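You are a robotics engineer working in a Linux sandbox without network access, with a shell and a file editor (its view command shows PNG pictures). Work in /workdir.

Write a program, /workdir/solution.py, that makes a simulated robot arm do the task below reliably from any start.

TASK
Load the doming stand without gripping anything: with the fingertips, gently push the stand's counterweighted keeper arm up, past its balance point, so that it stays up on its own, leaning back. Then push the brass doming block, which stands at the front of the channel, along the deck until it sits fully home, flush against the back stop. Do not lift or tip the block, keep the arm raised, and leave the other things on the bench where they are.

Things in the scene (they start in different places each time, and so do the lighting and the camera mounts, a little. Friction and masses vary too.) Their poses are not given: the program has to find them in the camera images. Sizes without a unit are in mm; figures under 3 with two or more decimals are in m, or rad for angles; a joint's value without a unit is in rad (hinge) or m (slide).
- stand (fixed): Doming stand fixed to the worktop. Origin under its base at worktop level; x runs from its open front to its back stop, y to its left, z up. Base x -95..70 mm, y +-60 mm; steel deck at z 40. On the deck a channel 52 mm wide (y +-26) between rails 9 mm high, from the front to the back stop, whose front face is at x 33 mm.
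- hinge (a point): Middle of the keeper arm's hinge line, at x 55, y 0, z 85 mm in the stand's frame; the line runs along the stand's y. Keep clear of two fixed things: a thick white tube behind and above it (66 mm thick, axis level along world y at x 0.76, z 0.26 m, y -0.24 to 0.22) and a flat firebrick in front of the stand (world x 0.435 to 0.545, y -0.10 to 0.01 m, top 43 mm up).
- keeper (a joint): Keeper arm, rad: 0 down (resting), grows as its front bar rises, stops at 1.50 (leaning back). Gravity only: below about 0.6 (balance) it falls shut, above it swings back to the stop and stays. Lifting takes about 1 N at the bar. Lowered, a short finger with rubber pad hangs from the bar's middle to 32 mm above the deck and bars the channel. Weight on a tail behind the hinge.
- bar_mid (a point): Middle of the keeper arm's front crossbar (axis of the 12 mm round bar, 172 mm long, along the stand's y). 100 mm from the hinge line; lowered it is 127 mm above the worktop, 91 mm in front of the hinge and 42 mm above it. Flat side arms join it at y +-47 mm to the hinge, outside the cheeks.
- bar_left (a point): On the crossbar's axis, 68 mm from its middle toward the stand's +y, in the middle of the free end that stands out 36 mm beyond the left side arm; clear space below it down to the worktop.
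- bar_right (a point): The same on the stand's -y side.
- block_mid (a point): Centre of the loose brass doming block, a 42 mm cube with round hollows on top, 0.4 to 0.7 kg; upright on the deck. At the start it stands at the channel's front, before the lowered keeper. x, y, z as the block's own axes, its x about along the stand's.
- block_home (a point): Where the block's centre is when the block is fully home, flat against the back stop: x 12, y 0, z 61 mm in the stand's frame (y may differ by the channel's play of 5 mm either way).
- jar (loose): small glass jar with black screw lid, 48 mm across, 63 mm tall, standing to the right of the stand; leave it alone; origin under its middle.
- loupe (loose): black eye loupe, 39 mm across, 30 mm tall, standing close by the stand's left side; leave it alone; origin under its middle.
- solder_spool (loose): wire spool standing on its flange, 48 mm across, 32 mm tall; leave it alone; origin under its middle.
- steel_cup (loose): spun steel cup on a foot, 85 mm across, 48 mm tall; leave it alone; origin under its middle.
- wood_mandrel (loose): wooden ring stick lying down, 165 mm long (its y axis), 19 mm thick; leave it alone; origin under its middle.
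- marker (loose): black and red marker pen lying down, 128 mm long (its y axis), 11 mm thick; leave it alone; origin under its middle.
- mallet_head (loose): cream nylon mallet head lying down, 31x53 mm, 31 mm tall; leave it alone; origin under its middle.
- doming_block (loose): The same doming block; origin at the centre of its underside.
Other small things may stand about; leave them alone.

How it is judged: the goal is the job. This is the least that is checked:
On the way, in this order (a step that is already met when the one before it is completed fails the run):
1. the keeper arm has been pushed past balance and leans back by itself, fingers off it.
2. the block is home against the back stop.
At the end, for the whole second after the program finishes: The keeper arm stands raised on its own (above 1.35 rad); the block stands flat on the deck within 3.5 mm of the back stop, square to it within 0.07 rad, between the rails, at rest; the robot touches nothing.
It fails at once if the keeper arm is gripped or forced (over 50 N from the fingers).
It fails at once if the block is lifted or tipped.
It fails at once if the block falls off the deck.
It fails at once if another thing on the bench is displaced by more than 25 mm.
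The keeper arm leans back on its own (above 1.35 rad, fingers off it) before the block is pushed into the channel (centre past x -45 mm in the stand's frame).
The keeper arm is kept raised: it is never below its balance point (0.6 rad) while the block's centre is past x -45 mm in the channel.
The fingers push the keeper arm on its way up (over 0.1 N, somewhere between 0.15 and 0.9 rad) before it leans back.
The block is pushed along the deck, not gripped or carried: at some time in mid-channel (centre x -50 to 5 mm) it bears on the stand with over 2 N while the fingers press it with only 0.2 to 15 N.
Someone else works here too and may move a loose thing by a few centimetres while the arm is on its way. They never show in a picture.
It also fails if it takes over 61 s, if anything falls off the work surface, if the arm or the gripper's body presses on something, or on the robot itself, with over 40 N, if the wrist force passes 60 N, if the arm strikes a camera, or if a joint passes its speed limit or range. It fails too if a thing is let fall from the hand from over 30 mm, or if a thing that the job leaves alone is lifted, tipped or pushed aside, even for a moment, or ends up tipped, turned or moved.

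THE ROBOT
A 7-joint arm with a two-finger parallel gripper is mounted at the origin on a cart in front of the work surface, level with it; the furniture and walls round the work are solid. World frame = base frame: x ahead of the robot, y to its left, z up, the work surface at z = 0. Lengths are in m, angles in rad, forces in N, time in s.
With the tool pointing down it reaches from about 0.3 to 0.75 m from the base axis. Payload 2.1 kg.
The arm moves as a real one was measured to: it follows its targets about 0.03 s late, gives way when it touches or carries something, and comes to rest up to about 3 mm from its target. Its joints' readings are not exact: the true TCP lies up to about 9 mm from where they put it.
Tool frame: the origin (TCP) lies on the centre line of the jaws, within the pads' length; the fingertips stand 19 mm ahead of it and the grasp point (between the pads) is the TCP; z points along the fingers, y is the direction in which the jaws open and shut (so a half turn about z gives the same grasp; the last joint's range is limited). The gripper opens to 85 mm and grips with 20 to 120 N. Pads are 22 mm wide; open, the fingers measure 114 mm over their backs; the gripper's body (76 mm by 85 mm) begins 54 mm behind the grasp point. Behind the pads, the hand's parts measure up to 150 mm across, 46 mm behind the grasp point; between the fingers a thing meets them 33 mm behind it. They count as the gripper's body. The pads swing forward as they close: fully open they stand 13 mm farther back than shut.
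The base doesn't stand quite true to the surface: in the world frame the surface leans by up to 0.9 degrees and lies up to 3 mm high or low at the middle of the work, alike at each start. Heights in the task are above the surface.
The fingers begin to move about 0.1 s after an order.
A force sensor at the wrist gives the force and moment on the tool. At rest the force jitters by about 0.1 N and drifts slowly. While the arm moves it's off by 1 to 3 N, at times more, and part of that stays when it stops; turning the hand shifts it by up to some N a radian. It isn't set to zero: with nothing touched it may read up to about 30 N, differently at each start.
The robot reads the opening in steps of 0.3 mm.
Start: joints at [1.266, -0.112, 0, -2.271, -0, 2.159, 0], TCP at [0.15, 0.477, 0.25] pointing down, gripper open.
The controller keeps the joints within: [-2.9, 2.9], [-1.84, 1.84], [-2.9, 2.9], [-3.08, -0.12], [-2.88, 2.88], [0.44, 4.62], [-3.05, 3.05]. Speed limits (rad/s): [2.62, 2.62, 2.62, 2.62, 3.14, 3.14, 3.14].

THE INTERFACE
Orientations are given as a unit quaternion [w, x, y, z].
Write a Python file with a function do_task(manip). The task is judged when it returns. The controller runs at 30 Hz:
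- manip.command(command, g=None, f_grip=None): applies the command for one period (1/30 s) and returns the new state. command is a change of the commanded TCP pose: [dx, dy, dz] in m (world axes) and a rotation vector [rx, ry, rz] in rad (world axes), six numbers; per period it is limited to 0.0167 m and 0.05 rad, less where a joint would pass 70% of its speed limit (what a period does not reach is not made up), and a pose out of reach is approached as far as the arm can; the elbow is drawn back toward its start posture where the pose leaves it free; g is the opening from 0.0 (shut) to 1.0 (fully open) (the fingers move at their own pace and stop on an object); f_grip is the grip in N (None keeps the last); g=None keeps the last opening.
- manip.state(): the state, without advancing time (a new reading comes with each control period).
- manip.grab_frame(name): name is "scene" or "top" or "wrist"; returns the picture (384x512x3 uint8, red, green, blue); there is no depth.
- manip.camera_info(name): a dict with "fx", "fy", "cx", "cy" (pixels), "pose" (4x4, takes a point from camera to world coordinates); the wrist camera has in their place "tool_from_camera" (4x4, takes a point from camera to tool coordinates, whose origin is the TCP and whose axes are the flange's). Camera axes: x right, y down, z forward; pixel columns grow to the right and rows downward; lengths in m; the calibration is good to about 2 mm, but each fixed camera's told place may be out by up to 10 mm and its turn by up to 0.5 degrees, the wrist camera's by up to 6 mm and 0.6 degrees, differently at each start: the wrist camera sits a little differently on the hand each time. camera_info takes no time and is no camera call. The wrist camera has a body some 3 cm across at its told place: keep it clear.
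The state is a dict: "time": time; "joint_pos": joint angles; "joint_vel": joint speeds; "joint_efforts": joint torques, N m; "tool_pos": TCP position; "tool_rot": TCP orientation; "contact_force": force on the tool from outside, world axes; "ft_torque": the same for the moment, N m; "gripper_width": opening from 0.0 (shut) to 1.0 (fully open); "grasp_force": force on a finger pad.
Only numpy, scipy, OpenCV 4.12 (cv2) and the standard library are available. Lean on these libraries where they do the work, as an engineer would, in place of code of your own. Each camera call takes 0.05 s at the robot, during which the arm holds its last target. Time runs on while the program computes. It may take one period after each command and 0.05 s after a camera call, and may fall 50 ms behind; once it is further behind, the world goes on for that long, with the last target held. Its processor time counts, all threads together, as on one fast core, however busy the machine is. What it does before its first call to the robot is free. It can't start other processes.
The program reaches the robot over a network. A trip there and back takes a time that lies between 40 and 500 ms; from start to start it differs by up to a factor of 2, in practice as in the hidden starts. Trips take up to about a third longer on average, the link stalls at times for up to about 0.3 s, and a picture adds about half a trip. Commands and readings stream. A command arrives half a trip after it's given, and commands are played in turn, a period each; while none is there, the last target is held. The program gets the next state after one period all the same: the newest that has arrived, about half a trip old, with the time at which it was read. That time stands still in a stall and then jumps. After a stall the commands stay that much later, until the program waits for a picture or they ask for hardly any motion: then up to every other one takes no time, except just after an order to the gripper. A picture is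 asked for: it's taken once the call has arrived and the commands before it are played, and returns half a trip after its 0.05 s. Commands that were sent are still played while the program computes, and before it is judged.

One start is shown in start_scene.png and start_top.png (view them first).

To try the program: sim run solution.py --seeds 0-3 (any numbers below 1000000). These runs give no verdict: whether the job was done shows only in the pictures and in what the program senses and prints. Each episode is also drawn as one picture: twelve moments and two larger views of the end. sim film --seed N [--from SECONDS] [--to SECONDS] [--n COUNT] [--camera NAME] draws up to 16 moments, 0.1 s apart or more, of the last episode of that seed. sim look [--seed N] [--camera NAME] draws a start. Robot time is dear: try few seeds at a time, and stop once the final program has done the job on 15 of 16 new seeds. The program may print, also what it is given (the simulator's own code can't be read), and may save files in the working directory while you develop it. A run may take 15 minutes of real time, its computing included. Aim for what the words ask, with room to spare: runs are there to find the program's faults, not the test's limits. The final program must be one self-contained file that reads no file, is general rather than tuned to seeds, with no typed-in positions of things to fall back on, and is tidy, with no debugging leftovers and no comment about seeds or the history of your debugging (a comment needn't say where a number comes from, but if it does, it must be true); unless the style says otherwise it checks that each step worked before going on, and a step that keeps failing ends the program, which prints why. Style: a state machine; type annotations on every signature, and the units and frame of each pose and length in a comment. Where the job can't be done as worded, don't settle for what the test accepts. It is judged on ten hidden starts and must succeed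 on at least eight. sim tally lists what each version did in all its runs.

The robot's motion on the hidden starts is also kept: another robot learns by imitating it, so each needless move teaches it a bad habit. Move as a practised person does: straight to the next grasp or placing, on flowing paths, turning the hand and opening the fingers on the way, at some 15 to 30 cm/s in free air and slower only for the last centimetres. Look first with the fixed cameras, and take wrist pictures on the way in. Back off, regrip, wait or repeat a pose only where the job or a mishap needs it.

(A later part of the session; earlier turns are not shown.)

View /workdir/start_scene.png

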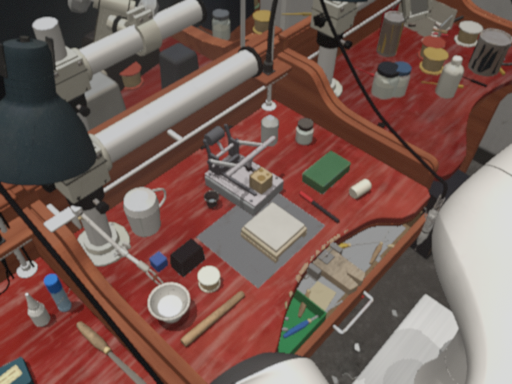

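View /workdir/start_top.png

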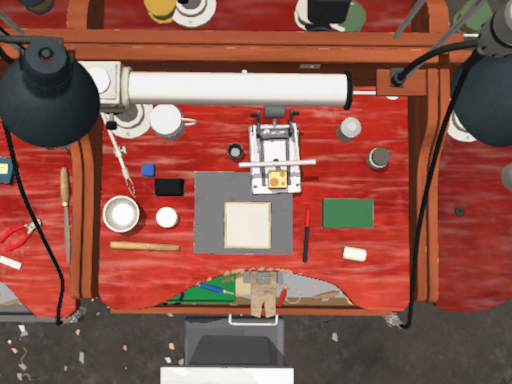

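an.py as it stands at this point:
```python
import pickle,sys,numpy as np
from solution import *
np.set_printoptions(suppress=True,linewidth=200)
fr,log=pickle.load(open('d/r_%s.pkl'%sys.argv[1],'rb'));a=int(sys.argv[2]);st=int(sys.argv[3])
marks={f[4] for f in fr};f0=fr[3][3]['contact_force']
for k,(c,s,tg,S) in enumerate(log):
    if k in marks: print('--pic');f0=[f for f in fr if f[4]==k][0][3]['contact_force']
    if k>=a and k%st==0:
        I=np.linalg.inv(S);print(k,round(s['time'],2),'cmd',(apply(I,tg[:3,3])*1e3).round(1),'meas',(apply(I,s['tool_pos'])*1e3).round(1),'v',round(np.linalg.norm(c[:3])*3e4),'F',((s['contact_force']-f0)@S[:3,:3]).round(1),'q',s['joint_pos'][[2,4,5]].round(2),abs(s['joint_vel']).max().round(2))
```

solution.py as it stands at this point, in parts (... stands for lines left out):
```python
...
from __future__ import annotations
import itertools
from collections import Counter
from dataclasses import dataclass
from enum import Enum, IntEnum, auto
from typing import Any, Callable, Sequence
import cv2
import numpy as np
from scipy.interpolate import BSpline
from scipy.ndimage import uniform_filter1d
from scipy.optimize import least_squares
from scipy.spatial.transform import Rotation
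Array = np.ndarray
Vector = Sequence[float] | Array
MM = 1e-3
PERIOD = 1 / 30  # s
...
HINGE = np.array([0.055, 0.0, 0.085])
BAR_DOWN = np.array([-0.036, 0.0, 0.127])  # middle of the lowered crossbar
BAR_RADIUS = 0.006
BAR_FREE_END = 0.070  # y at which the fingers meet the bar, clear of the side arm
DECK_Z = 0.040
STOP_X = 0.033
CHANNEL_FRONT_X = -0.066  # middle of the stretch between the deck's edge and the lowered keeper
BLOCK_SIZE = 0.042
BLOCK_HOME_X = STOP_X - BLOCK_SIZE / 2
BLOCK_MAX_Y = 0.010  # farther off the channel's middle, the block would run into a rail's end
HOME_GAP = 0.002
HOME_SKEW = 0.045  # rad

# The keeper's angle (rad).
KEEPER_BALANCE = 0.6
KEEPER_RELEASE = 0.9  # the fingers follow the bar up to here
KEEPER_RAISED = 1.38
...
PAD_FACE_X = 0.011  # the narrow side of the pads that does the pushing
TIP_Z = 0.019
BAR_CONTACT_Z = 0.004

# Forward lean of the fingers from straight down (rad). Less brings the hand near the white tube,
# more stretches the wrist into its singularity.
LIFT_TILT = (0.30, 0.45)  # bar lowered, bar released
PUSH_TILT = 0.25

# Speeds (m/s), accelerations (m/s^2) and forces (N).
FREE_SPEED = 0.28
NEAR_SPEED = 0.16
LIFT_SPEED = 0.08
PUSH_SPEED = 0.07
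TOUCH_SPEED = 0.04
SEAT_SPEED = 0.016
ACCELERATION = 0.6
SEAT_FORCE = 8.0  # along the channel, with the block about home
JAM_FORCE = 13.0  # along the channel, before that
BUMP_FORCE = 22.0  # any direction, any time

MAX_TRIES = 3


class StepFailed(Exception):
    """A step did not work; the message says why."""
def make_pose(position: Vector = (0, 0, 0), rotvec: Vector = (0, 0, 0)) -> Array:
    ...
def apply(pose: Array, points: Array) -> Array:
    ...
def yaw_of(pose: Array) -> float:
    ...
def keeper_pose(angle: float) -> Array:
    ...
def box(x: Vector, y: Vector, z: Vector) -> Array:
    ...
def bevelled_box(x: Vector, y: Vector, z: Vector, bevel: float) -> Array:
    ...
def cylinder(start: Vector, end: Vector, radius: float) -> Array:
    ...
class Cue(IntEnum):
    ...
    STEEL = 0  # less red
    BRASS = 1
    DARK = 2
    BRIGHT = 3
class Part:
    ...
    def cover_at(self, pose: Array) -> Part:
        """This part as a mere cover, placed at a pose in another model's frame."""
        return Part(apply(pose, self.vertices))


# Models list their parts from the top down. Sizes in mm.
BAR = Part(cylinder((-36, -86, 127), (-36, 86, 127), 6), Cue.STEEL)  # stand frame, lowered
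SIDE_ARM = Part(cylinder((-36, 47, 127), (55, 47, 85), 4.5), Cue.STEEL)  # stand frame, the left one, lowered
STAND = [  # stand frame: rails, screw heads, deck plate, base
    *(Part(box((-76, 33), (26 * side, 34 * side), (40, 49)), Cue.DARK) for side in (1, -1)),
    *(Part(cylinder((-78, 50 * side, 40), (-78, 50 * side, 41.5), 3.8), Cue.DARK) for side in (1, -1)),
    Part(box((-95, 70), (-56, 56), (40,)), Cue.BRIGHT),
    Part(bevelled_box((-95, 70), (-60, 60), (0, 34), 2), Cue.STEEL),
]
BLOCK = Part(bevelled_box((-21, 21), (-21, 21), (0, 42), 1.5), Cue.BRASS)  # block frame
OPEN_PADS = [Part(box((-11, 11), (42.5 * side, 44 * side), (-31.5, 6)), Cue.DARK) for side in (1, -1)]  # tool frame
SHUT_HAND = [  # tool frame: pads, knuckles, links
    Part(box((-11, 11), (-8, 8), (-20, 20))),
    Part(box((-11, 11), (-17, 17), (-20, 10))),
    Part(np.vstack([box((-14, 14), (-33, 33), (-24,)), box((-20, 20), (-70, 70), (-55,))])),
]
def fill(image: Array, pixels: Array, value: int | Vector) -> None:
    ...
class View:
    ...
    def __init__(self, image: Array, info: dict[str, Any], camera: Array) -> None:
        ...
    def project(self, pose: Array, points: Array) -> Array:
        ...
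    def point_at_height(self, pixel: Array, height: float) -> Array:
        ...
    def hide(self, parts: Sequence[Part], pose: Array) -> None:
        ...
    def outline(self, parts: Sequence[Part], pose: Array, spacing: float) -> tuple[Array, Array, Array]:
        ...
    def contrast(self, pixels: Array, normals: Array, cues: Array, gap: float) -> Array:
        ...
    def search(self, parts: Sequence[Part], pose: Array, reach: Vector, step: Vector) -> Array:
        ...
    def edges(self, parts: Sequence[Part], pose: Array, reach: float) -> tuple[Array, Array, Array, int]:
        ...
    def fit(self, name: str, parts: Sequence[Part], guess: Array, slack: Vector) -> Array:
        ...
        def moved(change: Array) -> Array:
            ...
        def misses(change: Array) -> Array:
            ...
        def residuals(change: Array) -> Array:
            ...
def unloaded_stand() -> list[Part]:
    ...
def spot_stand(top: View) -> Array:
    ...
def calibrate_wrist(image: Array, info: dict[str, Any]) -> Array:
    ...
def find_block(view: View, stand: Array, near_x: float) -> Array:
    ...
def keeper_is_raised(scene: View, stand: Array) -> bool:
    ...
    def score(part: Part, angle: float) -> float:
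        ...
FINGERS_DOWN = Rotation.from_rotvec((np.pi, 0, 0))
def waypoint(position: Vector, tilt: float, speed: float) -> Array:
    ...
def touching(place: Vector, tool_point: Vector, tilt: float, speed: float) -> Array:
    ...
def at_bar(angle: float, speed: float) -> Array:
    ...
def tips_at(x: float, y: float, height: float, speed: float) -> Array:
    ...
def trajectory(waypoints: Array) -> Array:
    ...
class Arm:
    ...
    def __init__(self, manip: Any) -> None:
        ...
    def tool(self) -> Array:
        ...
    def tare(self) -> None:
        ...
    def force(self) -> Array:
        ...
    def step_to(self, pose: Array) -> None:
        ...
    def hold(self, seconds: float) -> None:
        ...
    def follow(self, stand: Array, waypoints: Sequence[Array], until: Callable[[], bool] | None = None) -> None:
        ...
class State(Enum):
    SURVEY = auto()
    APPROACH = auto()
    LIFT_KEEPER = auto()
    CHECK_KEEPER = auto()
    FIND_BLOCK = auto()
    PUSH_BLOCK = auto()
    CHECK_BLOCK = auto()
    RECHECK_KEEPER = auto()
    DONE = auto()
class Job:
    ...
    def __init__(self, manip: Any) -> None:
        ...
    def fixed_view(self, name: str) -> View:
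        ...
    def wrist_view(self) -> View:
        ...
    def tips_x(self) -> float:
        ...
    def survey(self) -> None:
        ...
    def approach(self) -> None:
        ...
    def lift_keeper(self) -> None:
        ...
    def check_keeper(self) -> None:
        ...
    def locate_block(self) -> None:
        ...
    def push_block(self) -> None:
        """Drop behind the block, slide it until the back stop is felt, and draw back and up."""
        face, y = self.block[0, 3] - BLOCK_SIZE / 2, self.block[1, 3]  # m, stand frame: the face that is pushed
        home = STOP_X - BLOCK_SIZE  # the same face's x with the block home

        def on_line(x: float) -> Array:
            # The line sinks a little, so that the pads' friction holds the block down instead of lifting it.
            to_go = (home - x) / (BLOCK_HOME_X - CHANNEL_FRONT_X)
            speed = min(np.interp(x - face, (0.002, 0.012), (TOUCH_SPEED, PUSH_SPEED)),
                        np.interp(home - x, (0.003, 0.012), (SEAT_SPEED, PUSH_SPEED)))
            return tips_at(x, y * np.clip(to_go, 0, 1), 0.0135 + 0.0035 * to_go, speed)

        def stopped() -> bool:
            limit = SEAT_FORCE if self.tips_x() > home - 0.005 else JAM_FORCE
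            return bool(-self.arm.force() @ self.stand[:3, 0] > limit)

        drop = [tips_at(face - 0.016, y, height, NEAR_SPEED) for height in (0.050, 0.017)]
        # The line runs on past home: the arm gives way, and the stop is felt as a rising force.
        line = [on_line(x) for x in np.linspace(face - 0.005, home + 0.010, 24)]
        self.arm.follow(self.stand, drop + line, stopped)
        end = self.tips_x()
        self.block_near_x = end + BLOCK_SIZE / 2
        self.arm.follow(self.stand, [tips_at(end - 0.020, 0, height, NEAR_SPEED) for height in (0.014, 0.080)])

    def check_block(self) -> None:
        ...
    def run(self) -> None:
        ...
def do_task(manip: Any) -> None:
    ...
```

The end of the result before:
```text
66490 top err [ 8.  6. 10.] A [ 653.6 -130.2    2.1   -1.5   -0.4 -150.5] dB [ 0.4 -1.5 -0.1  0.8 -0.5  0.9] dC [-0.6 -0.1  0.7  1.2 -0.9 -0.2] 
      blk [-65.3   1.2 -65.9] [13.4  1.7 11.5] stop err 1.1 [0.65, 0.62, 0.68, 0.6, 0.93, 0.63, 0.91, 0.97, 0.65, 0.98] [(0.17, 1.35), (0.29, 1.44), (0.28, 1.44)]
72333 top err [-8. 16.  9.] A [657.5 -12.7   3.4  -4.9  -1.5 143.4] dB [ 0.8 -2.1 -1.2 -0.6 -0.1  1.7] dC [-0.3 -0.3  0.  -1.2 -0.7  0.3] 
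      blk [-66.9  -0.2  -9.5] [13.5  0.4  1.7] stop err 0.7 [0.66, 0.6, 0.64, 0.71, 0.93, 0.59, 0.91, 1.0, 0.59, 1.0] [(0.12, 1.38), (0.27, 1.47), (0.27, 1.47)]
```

```bash
cd /workdir; python3 - <<'E'
s=open('solution.py').read()
s=s.replace("SIDE_ARM = Part(cylinder((-36, 47, 127), (55, 47, 85), 4.5), Cue.STEEL)  # stand frame, the left one, lowered","SIDE_ARM = Part(cylinder((-27, 47, 123), (10, 47, 106), 4.5), Cue.STEEL)  # likewise: the left one's outer half")
s=s.replace("HOME_GAP = 0.002","HOME_GAP = 0.001")
open('solution.py','w').write(s)
E
python3 t6.py; cat solution.py devtail.py > dev.py; sim run dev.py --seeds 10-13; python3 t6.py
```

```text
66490 top err [ 8.  6. 10.] A [ 653.6 -130.2    2.1   -1.5   -0.4 -150.5] dB [ 0.4 -1.5 -0.1  0.8 -0.5  0.9] dC [-0.6 -0.1  0.7  1.2 -0.9 -0.2] 
      blk [-65.3   1.2 -65.9] [13.4  1.7 11.5] stop err 1.1 [0.65, 0.62, 0.68, 0.6, 0.93, 0.63, 0.91, 0.97, 0.65, 0.98] [(0.01, 1.29), (0.32, 1.44), (0.3, 1.47)]
72333 top err [-8. 16.  9.] A [657.5 -12.7   3.4  -4.9  -1.5 143.4] dB [ 0.8 -2.1 -1.2 -0.6 -0.1  1.7] dC [-0.3 -0.3  0.  -1.2 -0.7  0.3] 
      blk [-66.9  -0.2  -9.5] [13.5  0.4  1.7] stop err 0.7 [0.66, 0.6, 0.64, 0.71, 0.93, 0.59, 0.91, 1.0, 0.59, 1.0] [(0.11, 1.29), (0.33, 1.47), (0.33, 1.47)]
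seed 10: ran (14.22 s, 0.72 s of it while the program computed)
  peaks (forces smoothed over 0.04 s; joint_speed as a share of its limit): {'wrist_N': 17.16, 'joint_speed': 0.29}
  printed:
    Home: the block is seen -1.3 mm from the back stop, turned by 0.004 rad.
    Done: the keeper arm leans back and the block is home.
    tag 84951
seed 11: ran (13.25 s, 0.62 s of it while the program computed)
  peaks (forces smoothed over 0.04 s; joint_speed as a share of its limit): {'wrist_N': 12.09, 'joint_speed': 0.24}
  printed:
    Home: the block is seen -1.4 mm from the back stop, turned by -0.008 rad.
    Done: the keeper arm leans back and the block is home.
    tag 46621
seed 12: ran (13.27 s, 0.57 s of it while the program computed)
  peaks (forces smoothed over 0.04 s; joint_speed as a share of its limit): {'wrist_N': 12.98, 'joint_speed': 0.26}
  printed:
    Home: the block is seen -1.5 mm from the back stop, turned by 0.014 rad.
    Done: the keeper arm leans back and the block is home.
    tag 80770
seed 13: ran (13.27 s, 0.63 s of it while the program computed)
  peaks (forces smoothed over 0.04 s; joint_speed as a share of its limit): {'wrist_N': 12.03, 'joint_speed': 0.29}
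  printed:
    Home: the block is seen -1.4 mm from the back stop, turned by -0.006 rad.
    Done: the keeper arm leans back and the block is home.
    tag 95122
seed 10 drawn, picture: /workdir/pics/film_15_10.png
seed 11 drawn, picture: /workdir/pics/film_15_11.png
seed 12 drawn, picture: /workdir/pics/film_15_12.png
seed 13 drawn, picture: /workdir/pics/film_15_13.png
4 run
46621 top err [-13.   2.   9.] A [ 652.8  -93.     1.7   -0.     0.9 -168.7] dB [-0.1 -1.4  0.4  0.8 -0.3  1. ] dC [-0.1 -0.8  0.2  0.8 -1.   2.6] 
      blk [-67.7   2.3 -60.2] [13.4  1.8 -8.2] stop err 0.7 [0.66, 0.61, 0.62, 0.7, 1.0, 0.57, 1.0, 0.95, 0.65, 0.95] [(0.03, 1.02), (0.34, 1.47), (0.3, 1.5)]
66490 top err [ 8.  6. 10.] A [ 653.6 -130.2    2.1   -1.5   -0.4 -150.5] dB [ 0.4 -1.5 -0.1  0.8 -0.5  0.9] dC [-0.6 -0.1  0.7  1.2 -0.9 -0.2] 
      blk [-65.3   1.2 -65.9] [13.4  1.7 11.5] stop err 1.1 [0.65, 0.62, 0.68, 0.6, 0.93, 0.63, 0.91, 0.97, 0.65, 0.98] [(0.01, 1.29), (0.32, 1.44), (0.3, 1.47)]
72333 top err [-8. 16.  9.] A [657.5 -12.7   3.4  -4.9  -1.5 143.4] dB [ 0.8 -2.1 -1.2 -0.6 -0.1  1.7] dC [-0.3 -0.3  0.  -1.2 -0.7  0.3] 
      blk [-66.9  -0.2  -9.5] [13.5  0.4  1.7] stop err 0.7 [0.66, 0.6, 0.64, 0.71, 0.93, 0.59, 0.91, 1.0, 0.59, 1.0] [(0.11, 1.29), (0.33, 1.47), (0.33, 1.47)]
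80770 top err [-0. 14.  7.] A [ 653.6  -17.     3.    -3.5    0.2 -125.8] dB [ 1.1  0.8 -1.3 -0.3  0.   3.2] dC [ 0.   0.3  0.1 -0.7 -0.9  0.6] 
      blk [-66.6  -1.5 -57.3] [13.5  1.  13.2] stop err 0.7 [0.61, 0.64, 0.65, 0.68, 0.91, 0.57, 0.91, 1.0, 0.62, 1.0] [(0.01, 1.08), (0.26, 1.5), (0.26, 1.53)]
84951 top err [-1. 10.  4.] A [ 662.3 -147.8    3.6   -4.7   -3.1 -128.2] dB [ 0.9 -1.6 -1.2 -0.3 -0.7  0.3] dC [-0.5 -0.2  0.4 -1.1 -1.4 -0.2] 
      blk [-66.1  -2.2  48.6] [13.3 -0.9  4.5] stop err 0.7 [0.61, 0.66, 0.68, 0.61, 1.0, 0.52, 1.0, 0.92, 0.64, 0.92] [(0.06, 1.2), (0.24, 1.47), (0.21, 1.5)]
95122 top err [8. 8. 5.] A [661.3 -29.1   1.6  -2.1   3.4 -90.4] dB [ 0.7 -1.8 -0.1  0.4  0.1  1.5] dC [-0.2 -0.4  0.4  0.2 -0.5  0.4] 
      blk [-68.3   2.6 -76.7] [13.4  2.  -4.7] stop err 1.2 [0.69, 0.67, 0.62, 0.71, 1.0, 0.52, 1.0, 0.9, 0.57, 0.92] [(0.04, 1.38), (0.26, 1.5), (0.26, 1.5)]
```

```bash
cd /workdir; python3 an.py 84951 95 3 | cut -c1-110; sim film --seed 10 --from 5.0 --to 8.0 --n 16 --camera wrist; sim film --seed 11 --from 4.8 --to 7.8 --n 16 --camera top
```

```text
--pic
--pic
96 4.58 cmd [-111.7   68.4  185.9] meas [-116.8   69.2  193.6] v 129 F [-1.3 -1.6  1.3] q [-0.37 -0.02  2.71] 
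99 4.65 cmd [-105.7   68.8  172.9] meas [-114.4   69.3  187.2] v 160 F [-0.7 -2.2  2.1] q [-0.36 -0.01  2.72] 
102 4.77 cmd [-99.   69.2 158.4] meas [-107.3   69.7  170.8] v 160 F [-1.3  0.1  0.3] q [-0.35  0.03  2.76] 0.
105 4.8 cmd [-92.1  69.6 144. ] meas [-104.9   69.9  165.5] v 160 F [-0.1 -0.9  1.1] q [-0.34  0.04  2.77] 0.5
108 4.8 cmd [-84.8  69.9 129.7] meas [-104.9   69.9  165.5] v 160 F [-0.1 -0.9  1.1] q [-0.34  0.04  2.77] 0.5
111 5.06 cmd [-76.9  70.  116.7] meas [-92.9  70.6 145.2] v 125 F [ 0.5 -1.1 -0.4] q [-0.31  0.09  2.82] 0.15
114 5.16 cmd [-69.2  70.  109.7] meas [-92.9  70.9 148.3] v 69 F [-1.7 -0.7  4.1] q [-0.3   0.09  2.81] 0.17
117 5.28 cmd [-62.5  70.  109.6] meas [-87.7  70.5 130.1] v 68 F [-0.4 -1.1  1.1] q [-0.27  0.13  2.84] 0.73
120 5.38 cmd [-58.1  70.  113.7] meas [-76.8  70.8 110.2] v 59 F [ 1.   0.  -2.3] q [-0.25  0.15  2.87] 0.59
123 5.47 cmd [-56.2  70.  118.8] meas [-67.5  71.3 103.3] v 43 F [ 0.5 -0.7 -2.2] q [-0.23  0.16  2.88] 0.24
126 5.54 cmd [-54.6  70.  122.7] meas [-62.5  71.2 106.9] v 41 F [-0.2 -0.6 -0.7] q [-0.22  0.16  2.87] 0.21
129 5.54 cmd [-52.8  70.  126.7] meas [-62.5  71.2 106.9] v 50 F [-0.2 -0.6 -0.7] q [-0.22  0.16  2.87] 0.21
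132 5.77 cmd [-50.2  70.  131.6] meas [-55.5  70.9 120.1] v 69 F [-0.3 -0.4  0.3] q [-0.21  0.14  2.83] 0.11
135 5.87 cmd [-46.3  70.  137.9] meas [-54.6  71.2 123.4] v 80 F [ 0.1 -0.2 -0.5] q [-0.21  0.13  2.83] 0.09
138 5.97 cmd [-41.6  70.  144.3] meas [-52.8  71.2 126.8] v 80 F [-1.5  0.2  0.1] q [-0.2   0.13  2.82] 0.07
141 6.08 cmd [-36.3  70.  150.3] meas [-50.5  71.2 131.7] v 80 F [-2.3 -0.2 -0.6] q [-0.2   0.12  2.82] 0.08
144 6.17 cmd [-30.6  70.  155.9] meas [-46.9  71.2 138.4] v 80 F [-2.3 -1.6 -0.3] q [-0.19  0.11  2.82] 0.08
147 6.28 cmd [-24.4  70.  160.9] meas [-41.6  71.2 146.5] v 80 F [-2.5 -1.4  1.7] q [-0.19  0.1   2.82] 0.09
150 6.37 cmd [-17.8  70.  165.5] meas [-37.2  71.2 152. ] v 80 F [-2.9 -0.6  0.5] q [-0.18  0.1   2.82] 0.1
153 6.47 cmd [-10.8  70.  169.4] meas [-31.2  71.1 157.8] v 80 F [-1.9 -0.8  1.7] q [-0.18  0.1   2.82] 0.12
156 6.57 cmd [ -3.6  70.  172.8] meas [-25.   71.1 163.3] v 80 F [-1.6 -0.8  0.2] q [-0.17  0.09  2.83] 0.14
159 6.67 cmd [  3.9  70.  175.6] meas [-17.6  71.2 167.9] v 80 F [-0.2 -1.   0.1] q [-0.16  0.09  2.83] 0.16
162 6.76 cmd [ 11.1  70.  177.7] meas [-11.6  71.2 170.9] v 50 F [-0.7 -0.9  0.4] q [-0.16  0.09  2.84] 0.17
165 6.88 cmd [ 14.1  70.  178.6] meas [ -3.   71.2 174.6] v 5 F [-0.  -0.4  0.8] q [-0.15  0.09  2.84] 0.18
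168 6.94 cmd [ 14.2  70.  178.6] meas [  2.   71.2 176.4] v 13 F [-0.2 -0.8  1.1] q [-0.15  0.09  2.85] 0.19
171 7.07 cmd [ 11.1  70.  178.4] meas [ 10.9  71.1 178.8] v 70 F [ 0.8 -0.5  0.3] q [-0.14  0.09  2.86] 0.15
174 7.15 cmd [  2.1  69.5 177.8] meas [ 13.7  71.1 178.7] v 130 F [ 0.9 -0.5 -0.2] q [-0.13  0.08  2.86] 0.05
177 7.27 cmd [-12.6  67.5 176.1] meas [ 13.8  71.1 178.3] v 190 F [ 0.  -0.8  0.4] q [-0.13  0.08  2.86] 0.04
180 7.37 cmd [-32.6  62.  172.6] meas [ 11.8  71.1 177.5] v 250 F [ 0.6 -0.6  0.3] q [-0.13  0.07  2.85] 0.11
183 7.47 cmd [-55.8  51.2 166.5] meas [  2.   70.6 175.5] v 279 F [ 0.6  0.9 -0.6] q [-0.13  0.07  2.84] 0.29
186 7.57 cmd [-76.9  36.3 158.5] meas [-14.3  68.5 174.4] v 241 F [-0.1  0.3  0.8] q [-0.12  0.06  2.81] 0.42
189 7.67 cmd [-92.   22.  151.1] meas [-37.7  61.7 171.1] v 181 F [ 2.1 -0.2  1.3] q [-0.12  0.05  2.77] 0.53
192 7.78 cmd [-101.9   10.7  145.4] meas [-61.9  48.9 164.4] v 121 F [0.8 0.2 1.3] q [-0.12  0.05  2.75] 0.56
195 7.87 cmd [-107.6    3.3  141.7] meas [-81.3  32.8 156.7] v 61 F [-0.4 -1.2  0.8] q [-0.12  0.06  2.75] 0.4
198 7.97 cmd [-109.8    0.3  140.1] meas [-97.1  16.7 148.4] v 8 F [-1.1 -3.1 -0. ] q [-0.12  0.07  2.75] 0.35
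--pic
201 8.57 cmd [-111.1    1.5  140.9] meas [-111.     2.4  141.3] v 25 F [-0.3 -0.6 -0. ] q [-0.11  0.09  2.76] 
204 8.68 cmd [-111.8    1.1  137.6] meas [-111.4    2.4  140.9] v 59 F [-0.3 -0.7  0. ] q [-0.11  0.09  2.76] 
207 8.78 cmd [-113.4    0.3  129.3] meas [-112.9    2.2  138.2] v 129 F [-0.2 -0.6  0.2] q [-0.11  0.09  2.76]
210 8.87 cmd [-115.8   -0.9  115.2] meas [-114.9    1.4  130. ] v 160 F [-0.8 -0.3  0.8] q [-0.1   0.1   2.78]
213 8.97 cmd [-117.8   -1.9   99.4] meas [-118.1   -0.2  112.2] v 158 F [-0.7 -0.2  0.1] q [-0.09  0.12  2.83]
216 9.07 cmd [-118.2   -2.2   84.6] meas [-119.8   -1.3   95.7] v 116 F [-1.  -1.4 -0.7] q [-0.08  0.13  2.87]
219 9.17 cmd [-116.2   -2.2   75.4] meas [-120.1   -1.3   82. ] v 57 F [-0.3  0.1 -0. ] q [-0.06  0.15  2.91] 
222 9.28 cmd [-111.8   -2.2   72.9] meas [-117.8   -0.9   72.2] v 61 F [-0.9 -0.3 -1.9] q [-0.05  0.15  2.93] 
225 9.38 cmd [-106.2   -2.2   72.8] meas [-111.5   -1.1   71.8] v 42 F [-0.8 -1.5 -0.7] q [-0.05  0.15  2.93] 
228 9.48 cmd [-102.1   -2.2   72.7] meas [-105.4   -1.    74.1] v 42 F [ 0.1 -1.8 -0.6] q [-0.05  0.15  2.92] 
231 9.57 cmd [-97.7  -2.1  72.5] meas [-102.4   -0.9   74.1] v 51 F [-1.1 -0.6  0.1] q [-0.05  0.15  2.91] 0.1
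234 9.67 cmd [-92.2  -1.9  72.2] meas [-99.   -0.8  73.4] v 66 F [-1.9 -0.2  1.2] q [-0.04  0.15  2.91] 0.15
237 9.78 cmd [-85.4  -1.7  71.9] meas [-92.8  -0.6  73. ] v 70 F [-1.6 -1.3  1. ] q [-0.04  0.14  2.9 ] 0.23
240 9.88 cmd [-78.4  -1.5  71.6] meas [-85.6  -0.4  73. ] v 70 F [-1.7 -0.7  1.1] q [-0.04  0.14  2.89] 0.26
243 9.97 cmd [-71.4  -1.3  71.3] meas [-78.3  -0.3  72.6] v 70 F [-1.2 -0.8  0.6] q [-0.04  0.13  2.88] 0.25
246 10.08 cmd [-64.4  -1.1  71. ] meas [-70.9  -0.   72. ] v 70 F [-1.9 -1.7  0.6] q [-0.04  0.13  2.87] 0.25
249 10.18 cmd [-57.4  -0.9  70.7] meas [-64.6   0.2  71.8] v 70 F [-1.5 -0.7  0.9] q [-0.04  0.12  2.86] 0.25
252 10.28 cmd [-50.4  -0.7  70.4] meas [-57.5   0.4  71.6] v 70 F [-1.7 -0.9  1.5] q [-0.04  0.12  2.85] 0.26
255 10.38 cmd [-43.5  -0.5  70. ] meas [-50.5   0.6  71.2] v 70 F [-0.2 -0.9  0.5] q [-0.04  0.11  2.84] 0.26
258 10.48 cmd [-36.6  -0.4  69.7] meas [-43.    0.8  70.8] v 60 F [-0.4 -1.4  0.3] q [-0.04  0.11  2.83] 0.26
261 10.58 cmd [-31.4  -0.2  69.5] meas [-36.3   1.   70.5] v 37 F [-0.7 -0.7  0.3] q [-0.03  0.11  2.82] 0.24
264 10.67 cmd [-28.2  -0.1  69.4] meas [-31.8   1.1  70.1] v 23 F [-0.9 -1.1  0.3] q [-0.03  0.1   2.81] 0.17
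267 10.77 cmd [-26.2  -0.1  69.3] meas [-28.8   1.1  69.8] v 17 F [-1.1 -1.1  1.2] q [-0.03  0.1   2.81] 0.08
270 10.87 cmd [-24.5  -0.   69.2] meas [-27.2   1.1  69.9] v 16 F [-1.7 -0.9  0.5] q [-0.03  0.1   2.8 ] 0.05
273 10.98 cmd [-22.9  -0.   69.1] meas [-25.5   1.1  69.9] v 16 F [-1.2 -0.2  0.4] q [-0.03  0.09  2.8 ] 0.06
276 11.07 cmd [-21.3  -0.   69.1] meas [-24.4   1.1  69.8] v 16 F [-5.  -0.3  3.5] q [-0.03  0.09  2.8 ] 0.07
279 11.12 cmd [-19.7  -0.   69. ] meas [-24.4   1.1  69.9] v 16 F [-3.9 -0.9  1.5] q [-0.03  0.09  2.79] 0.06
282 11.12 cmd [-18.1  -0.   68.9] meas [-24.4   1.1  69.9] v 16 F [-3.9 -0.9  1.5] q [-0.03  0.09  2.79] 0.06
285 11.38 cmd [-16.5  -0.   68.8] meas [-24.2   1.   70. ] v 16 F [-6.8 -0.5  3.5] q [-0.02  0.09  2.79] 0.0
288 11.47 cmd [-15.   -0.   68.8] meas [-24.1   1.   69.9] v 3 F [-8.9 -0.5  4.9] q [-0.02  0.09  2.79] 0.03
291 11.57 cmd [-16.6  -0.   68.9] meas [-23.9   1.   70. ] v 50 F [-11.3  -0.4   6.3] q [-0.02  0.08  2.78] 0.
294 11.66 cmd [-23.2  -0.   70.7] meas [-23.8   1.   70.1] v 104 F [-13.6  -0.4   7.4] q [-0.02  0.08  2.78] 0
297 11.77 cmd [-32.1  -0.   78. ] meas [-23.7   1.   70.1] v 141 F [-15.1  -0.5   8.4] q [-0.02  0.08  2.77] 0
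300 11.87 cmd [-38.8  -0.   91.5] meas [-23.8   1.   70.1] v 160 F [-11.9  -0.4   7.9] q [-0.02  0.08  2.77] 0
303 11.97 cmd [-42.4  -0.  107. ] meas [-24.7   1.   70.6] v 159 F [ 1.  -0.9 -1.4] q [-0.02  0.08  2.78] 0.27
306 12.07 cmd [-43.8  -0.  121.9] meas [-30.6   0.9  76.2] v 118 F [ 0.2  0.7 -3.3] q [-0.02  0.08  2.8 ] 0.43
309 12.18 cmd [-44.2   0.  131.6] meas [-38.6   0.8  94.3] v 58 F [ 0.2 -1.2 -1. ] q [-0.02  0.07  2.78] 0.56
312 12.24 cmd [-44.2  -0.  135.4] meas [-41.1   1.1 106.3] v 6 F [-0.9 -1.5  0.4] q [-0.02  0.07  2.76] 0.48
picture: /workdir/pics/part_0_10.png
picture: /workdir/pics/part_1_11.png
```

View /workdir/pics/part_0_10.png

View /workdir/pics/part_1_11.png

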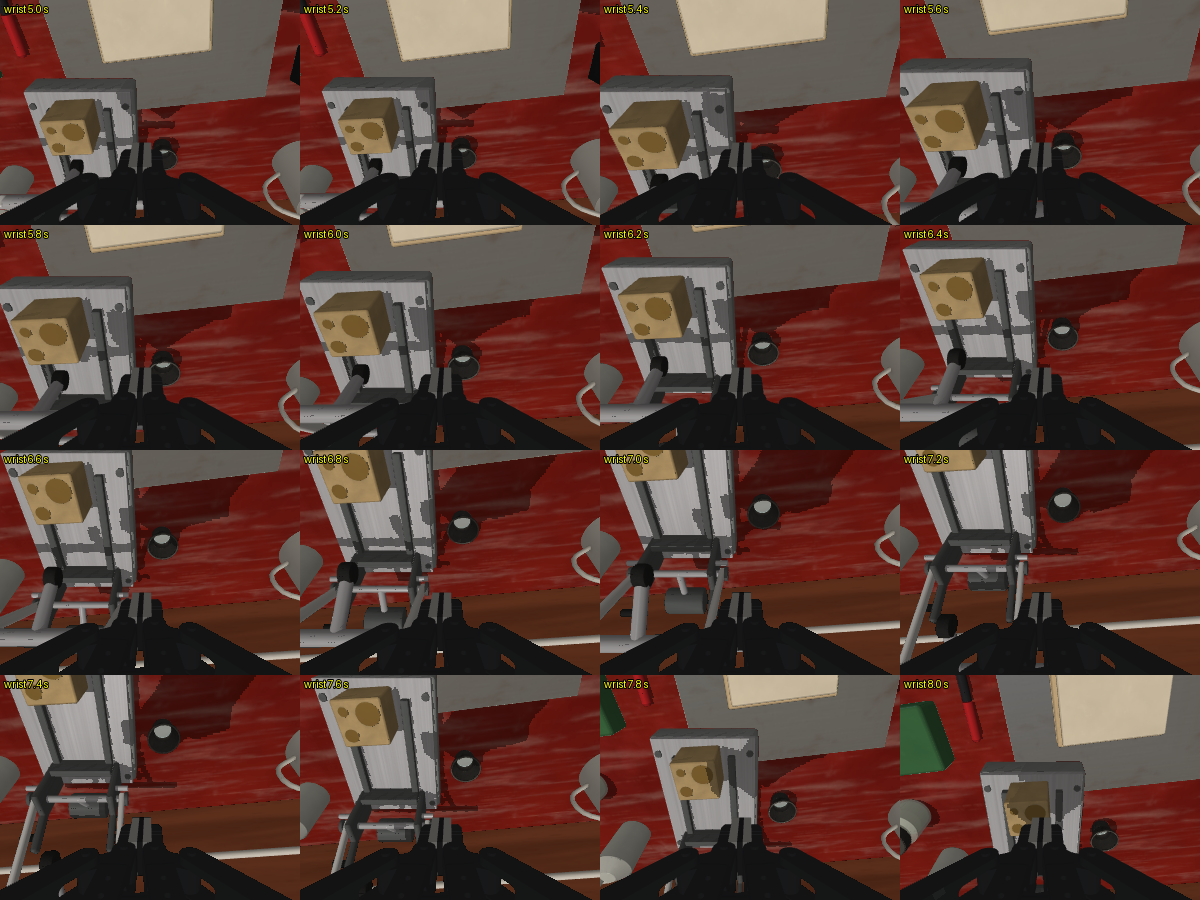

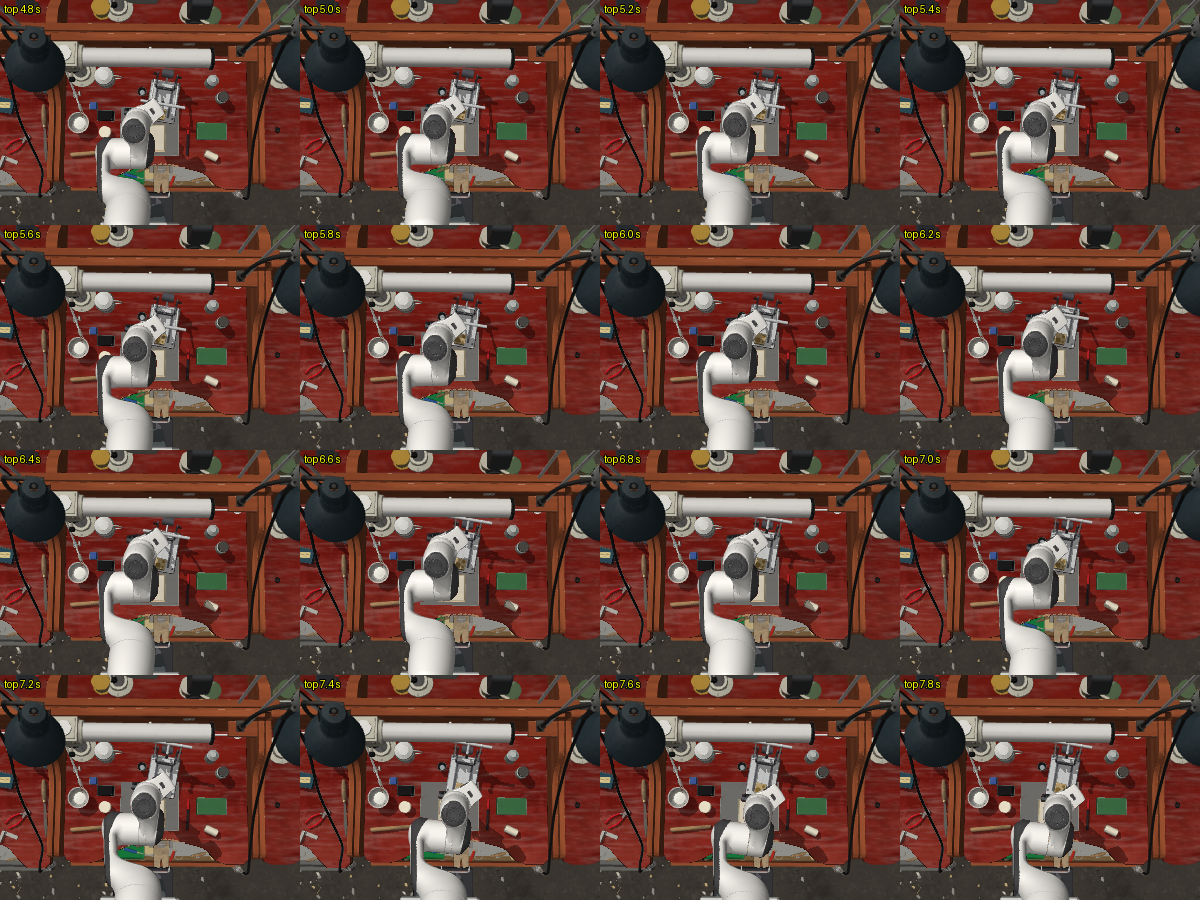

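```bash
cd /workdir; python3 - <<'E'
s=open('solution.py').read()
def rep(a,b):
    global s
    assert s.count(a)==1,a
    s=s.replace(a,b)
rep("BUMP_FORCE = 22.0","BUMP_FORCE = 25.0")
rep("home + 0.010, 24","home + 0.008, 24")
rep("drop = [tips_at(face - 0.016, y, height, NEAR_SPEED) for height in (0.050, 0.017)]","drop = [tips_at(face - 0.016, y, 0.050, NEAR_SPEED), tips_at(face - 0.016, y, 0.017, PUSH_SPEED)]")
rep("""        self.arm.follow(self.stand, [tips_at(end - 0.020, 0, height, NEAR_SPEED) for height in (0.014, 0.080)])
""","""        # Level at first, so that the pads have left the block before they rise.
        self.arm.follow(self.stand, [tips_at(end - back, 0, height, NEAR_SPEED)
                                     for back, height in ((0.002, 0.0135), (0.020, 0.0135), (0.020, 0.080))])
""")
rep("0.0135 + 0.0035 * to_go, speed)","float(np.interp(to_go, (0, 1), PUSH_HEIGHT[::-1])), speed)")
rep("tips_at(face - 0.016, y, 0.017, PUSH_SPEED)","tips_at(face - 0.016, y, PUSH_HEIGHT[0], PUSH_SPEED)")
rep("((0.002, 0.0135), (0.020, 0.0135), (0.020, 0.080))","((0.002, PUSH_HEIGHT[1]), (0.020, PUSH_HEIGHT[1]), (0.020, 0.080))")
rep("""            to_go = (home - x) / (BLOCK_HOME_X - CHANNEL_FRONT_X)
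""","""            span = (CHANNEL_FRONT_X - BLOCK_SIZE / 2, home)
""")
rep("y * np.clip(to_go, 0, 1), float(np.interp(to_go, (0, 1), PUSH_HEIGHT[::-1])), speed)","np.interp(x, span, (y, 0)), np.interp(x, span, PUSH_HEIGHT), speed)")
rep("""PUSH_TILT = 0.25
""","""PUSH_TILT = 0.25

# Height (m) of the fingertips' leading edge above the deck, at the channel's front and at home:
# below the block's centre, yet clear of the firebrick.
PUSH_HEIGHT = (0.017, 0.0135)
""")
open('solution.py','w').write(s)
E
cat solution.py devtail.py > dev.py; cat >> dev.py <<'E'
_lift=Job.lift_keeper;_follow=Arm.follow;_n={'l':0,'p':0}
def _l(self):
    global KEEPER_RELEASE
    KEEPER_RELEASE=0.9 if _n['l'] else 0.25;_n['l']+=1;_lift(self)
def _f(self,stand,w,until=None):
    if until is not None and not _n['p']:
        _n['p']=1;w=[x for x in w if x[0]<-0.028]
    _follow(self,stand,w,until)
Job.lift_keeper=_l;Arm.follow=_f
E
python3 -c "
from solution import *
w=waypoint((0,0,.2),.3,.28);print(trajectory(np.array([w,w])))"; sim run dev.py --seeds 14
```

```text
[[ 0.   0.   0.2  0.  -0.3  0. ]
 [ 0.   0.   0.2  0.  -0.3  0. ]
 [ 0.   0.   0.2  0.  -0.3  0. ]]
seed 14: ran (22.07 s, 0.74 s of it while the program computed)
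  peaks (forces smoothed over 0.04 s; joint_speed as a share of its limit): {'wrist_N': 11.23, 'joint_speed': 0.31}
  printed:
    CHECK_KEEPER failed: the keeper arm is not seen leaning back.
    CHECK_BLOCK failed: the block is seen 2.7 mm from the back stop, turned by -0.005 rad.
    Home: the block is seen -1.1 mm from the back stop, turned by 0.002 rad.
    Done: the keeper arm leans back and the block is home.
    tag 50791
seed 14 drawn, picture: /workdir/pics/film_16_14.png
1 run
```

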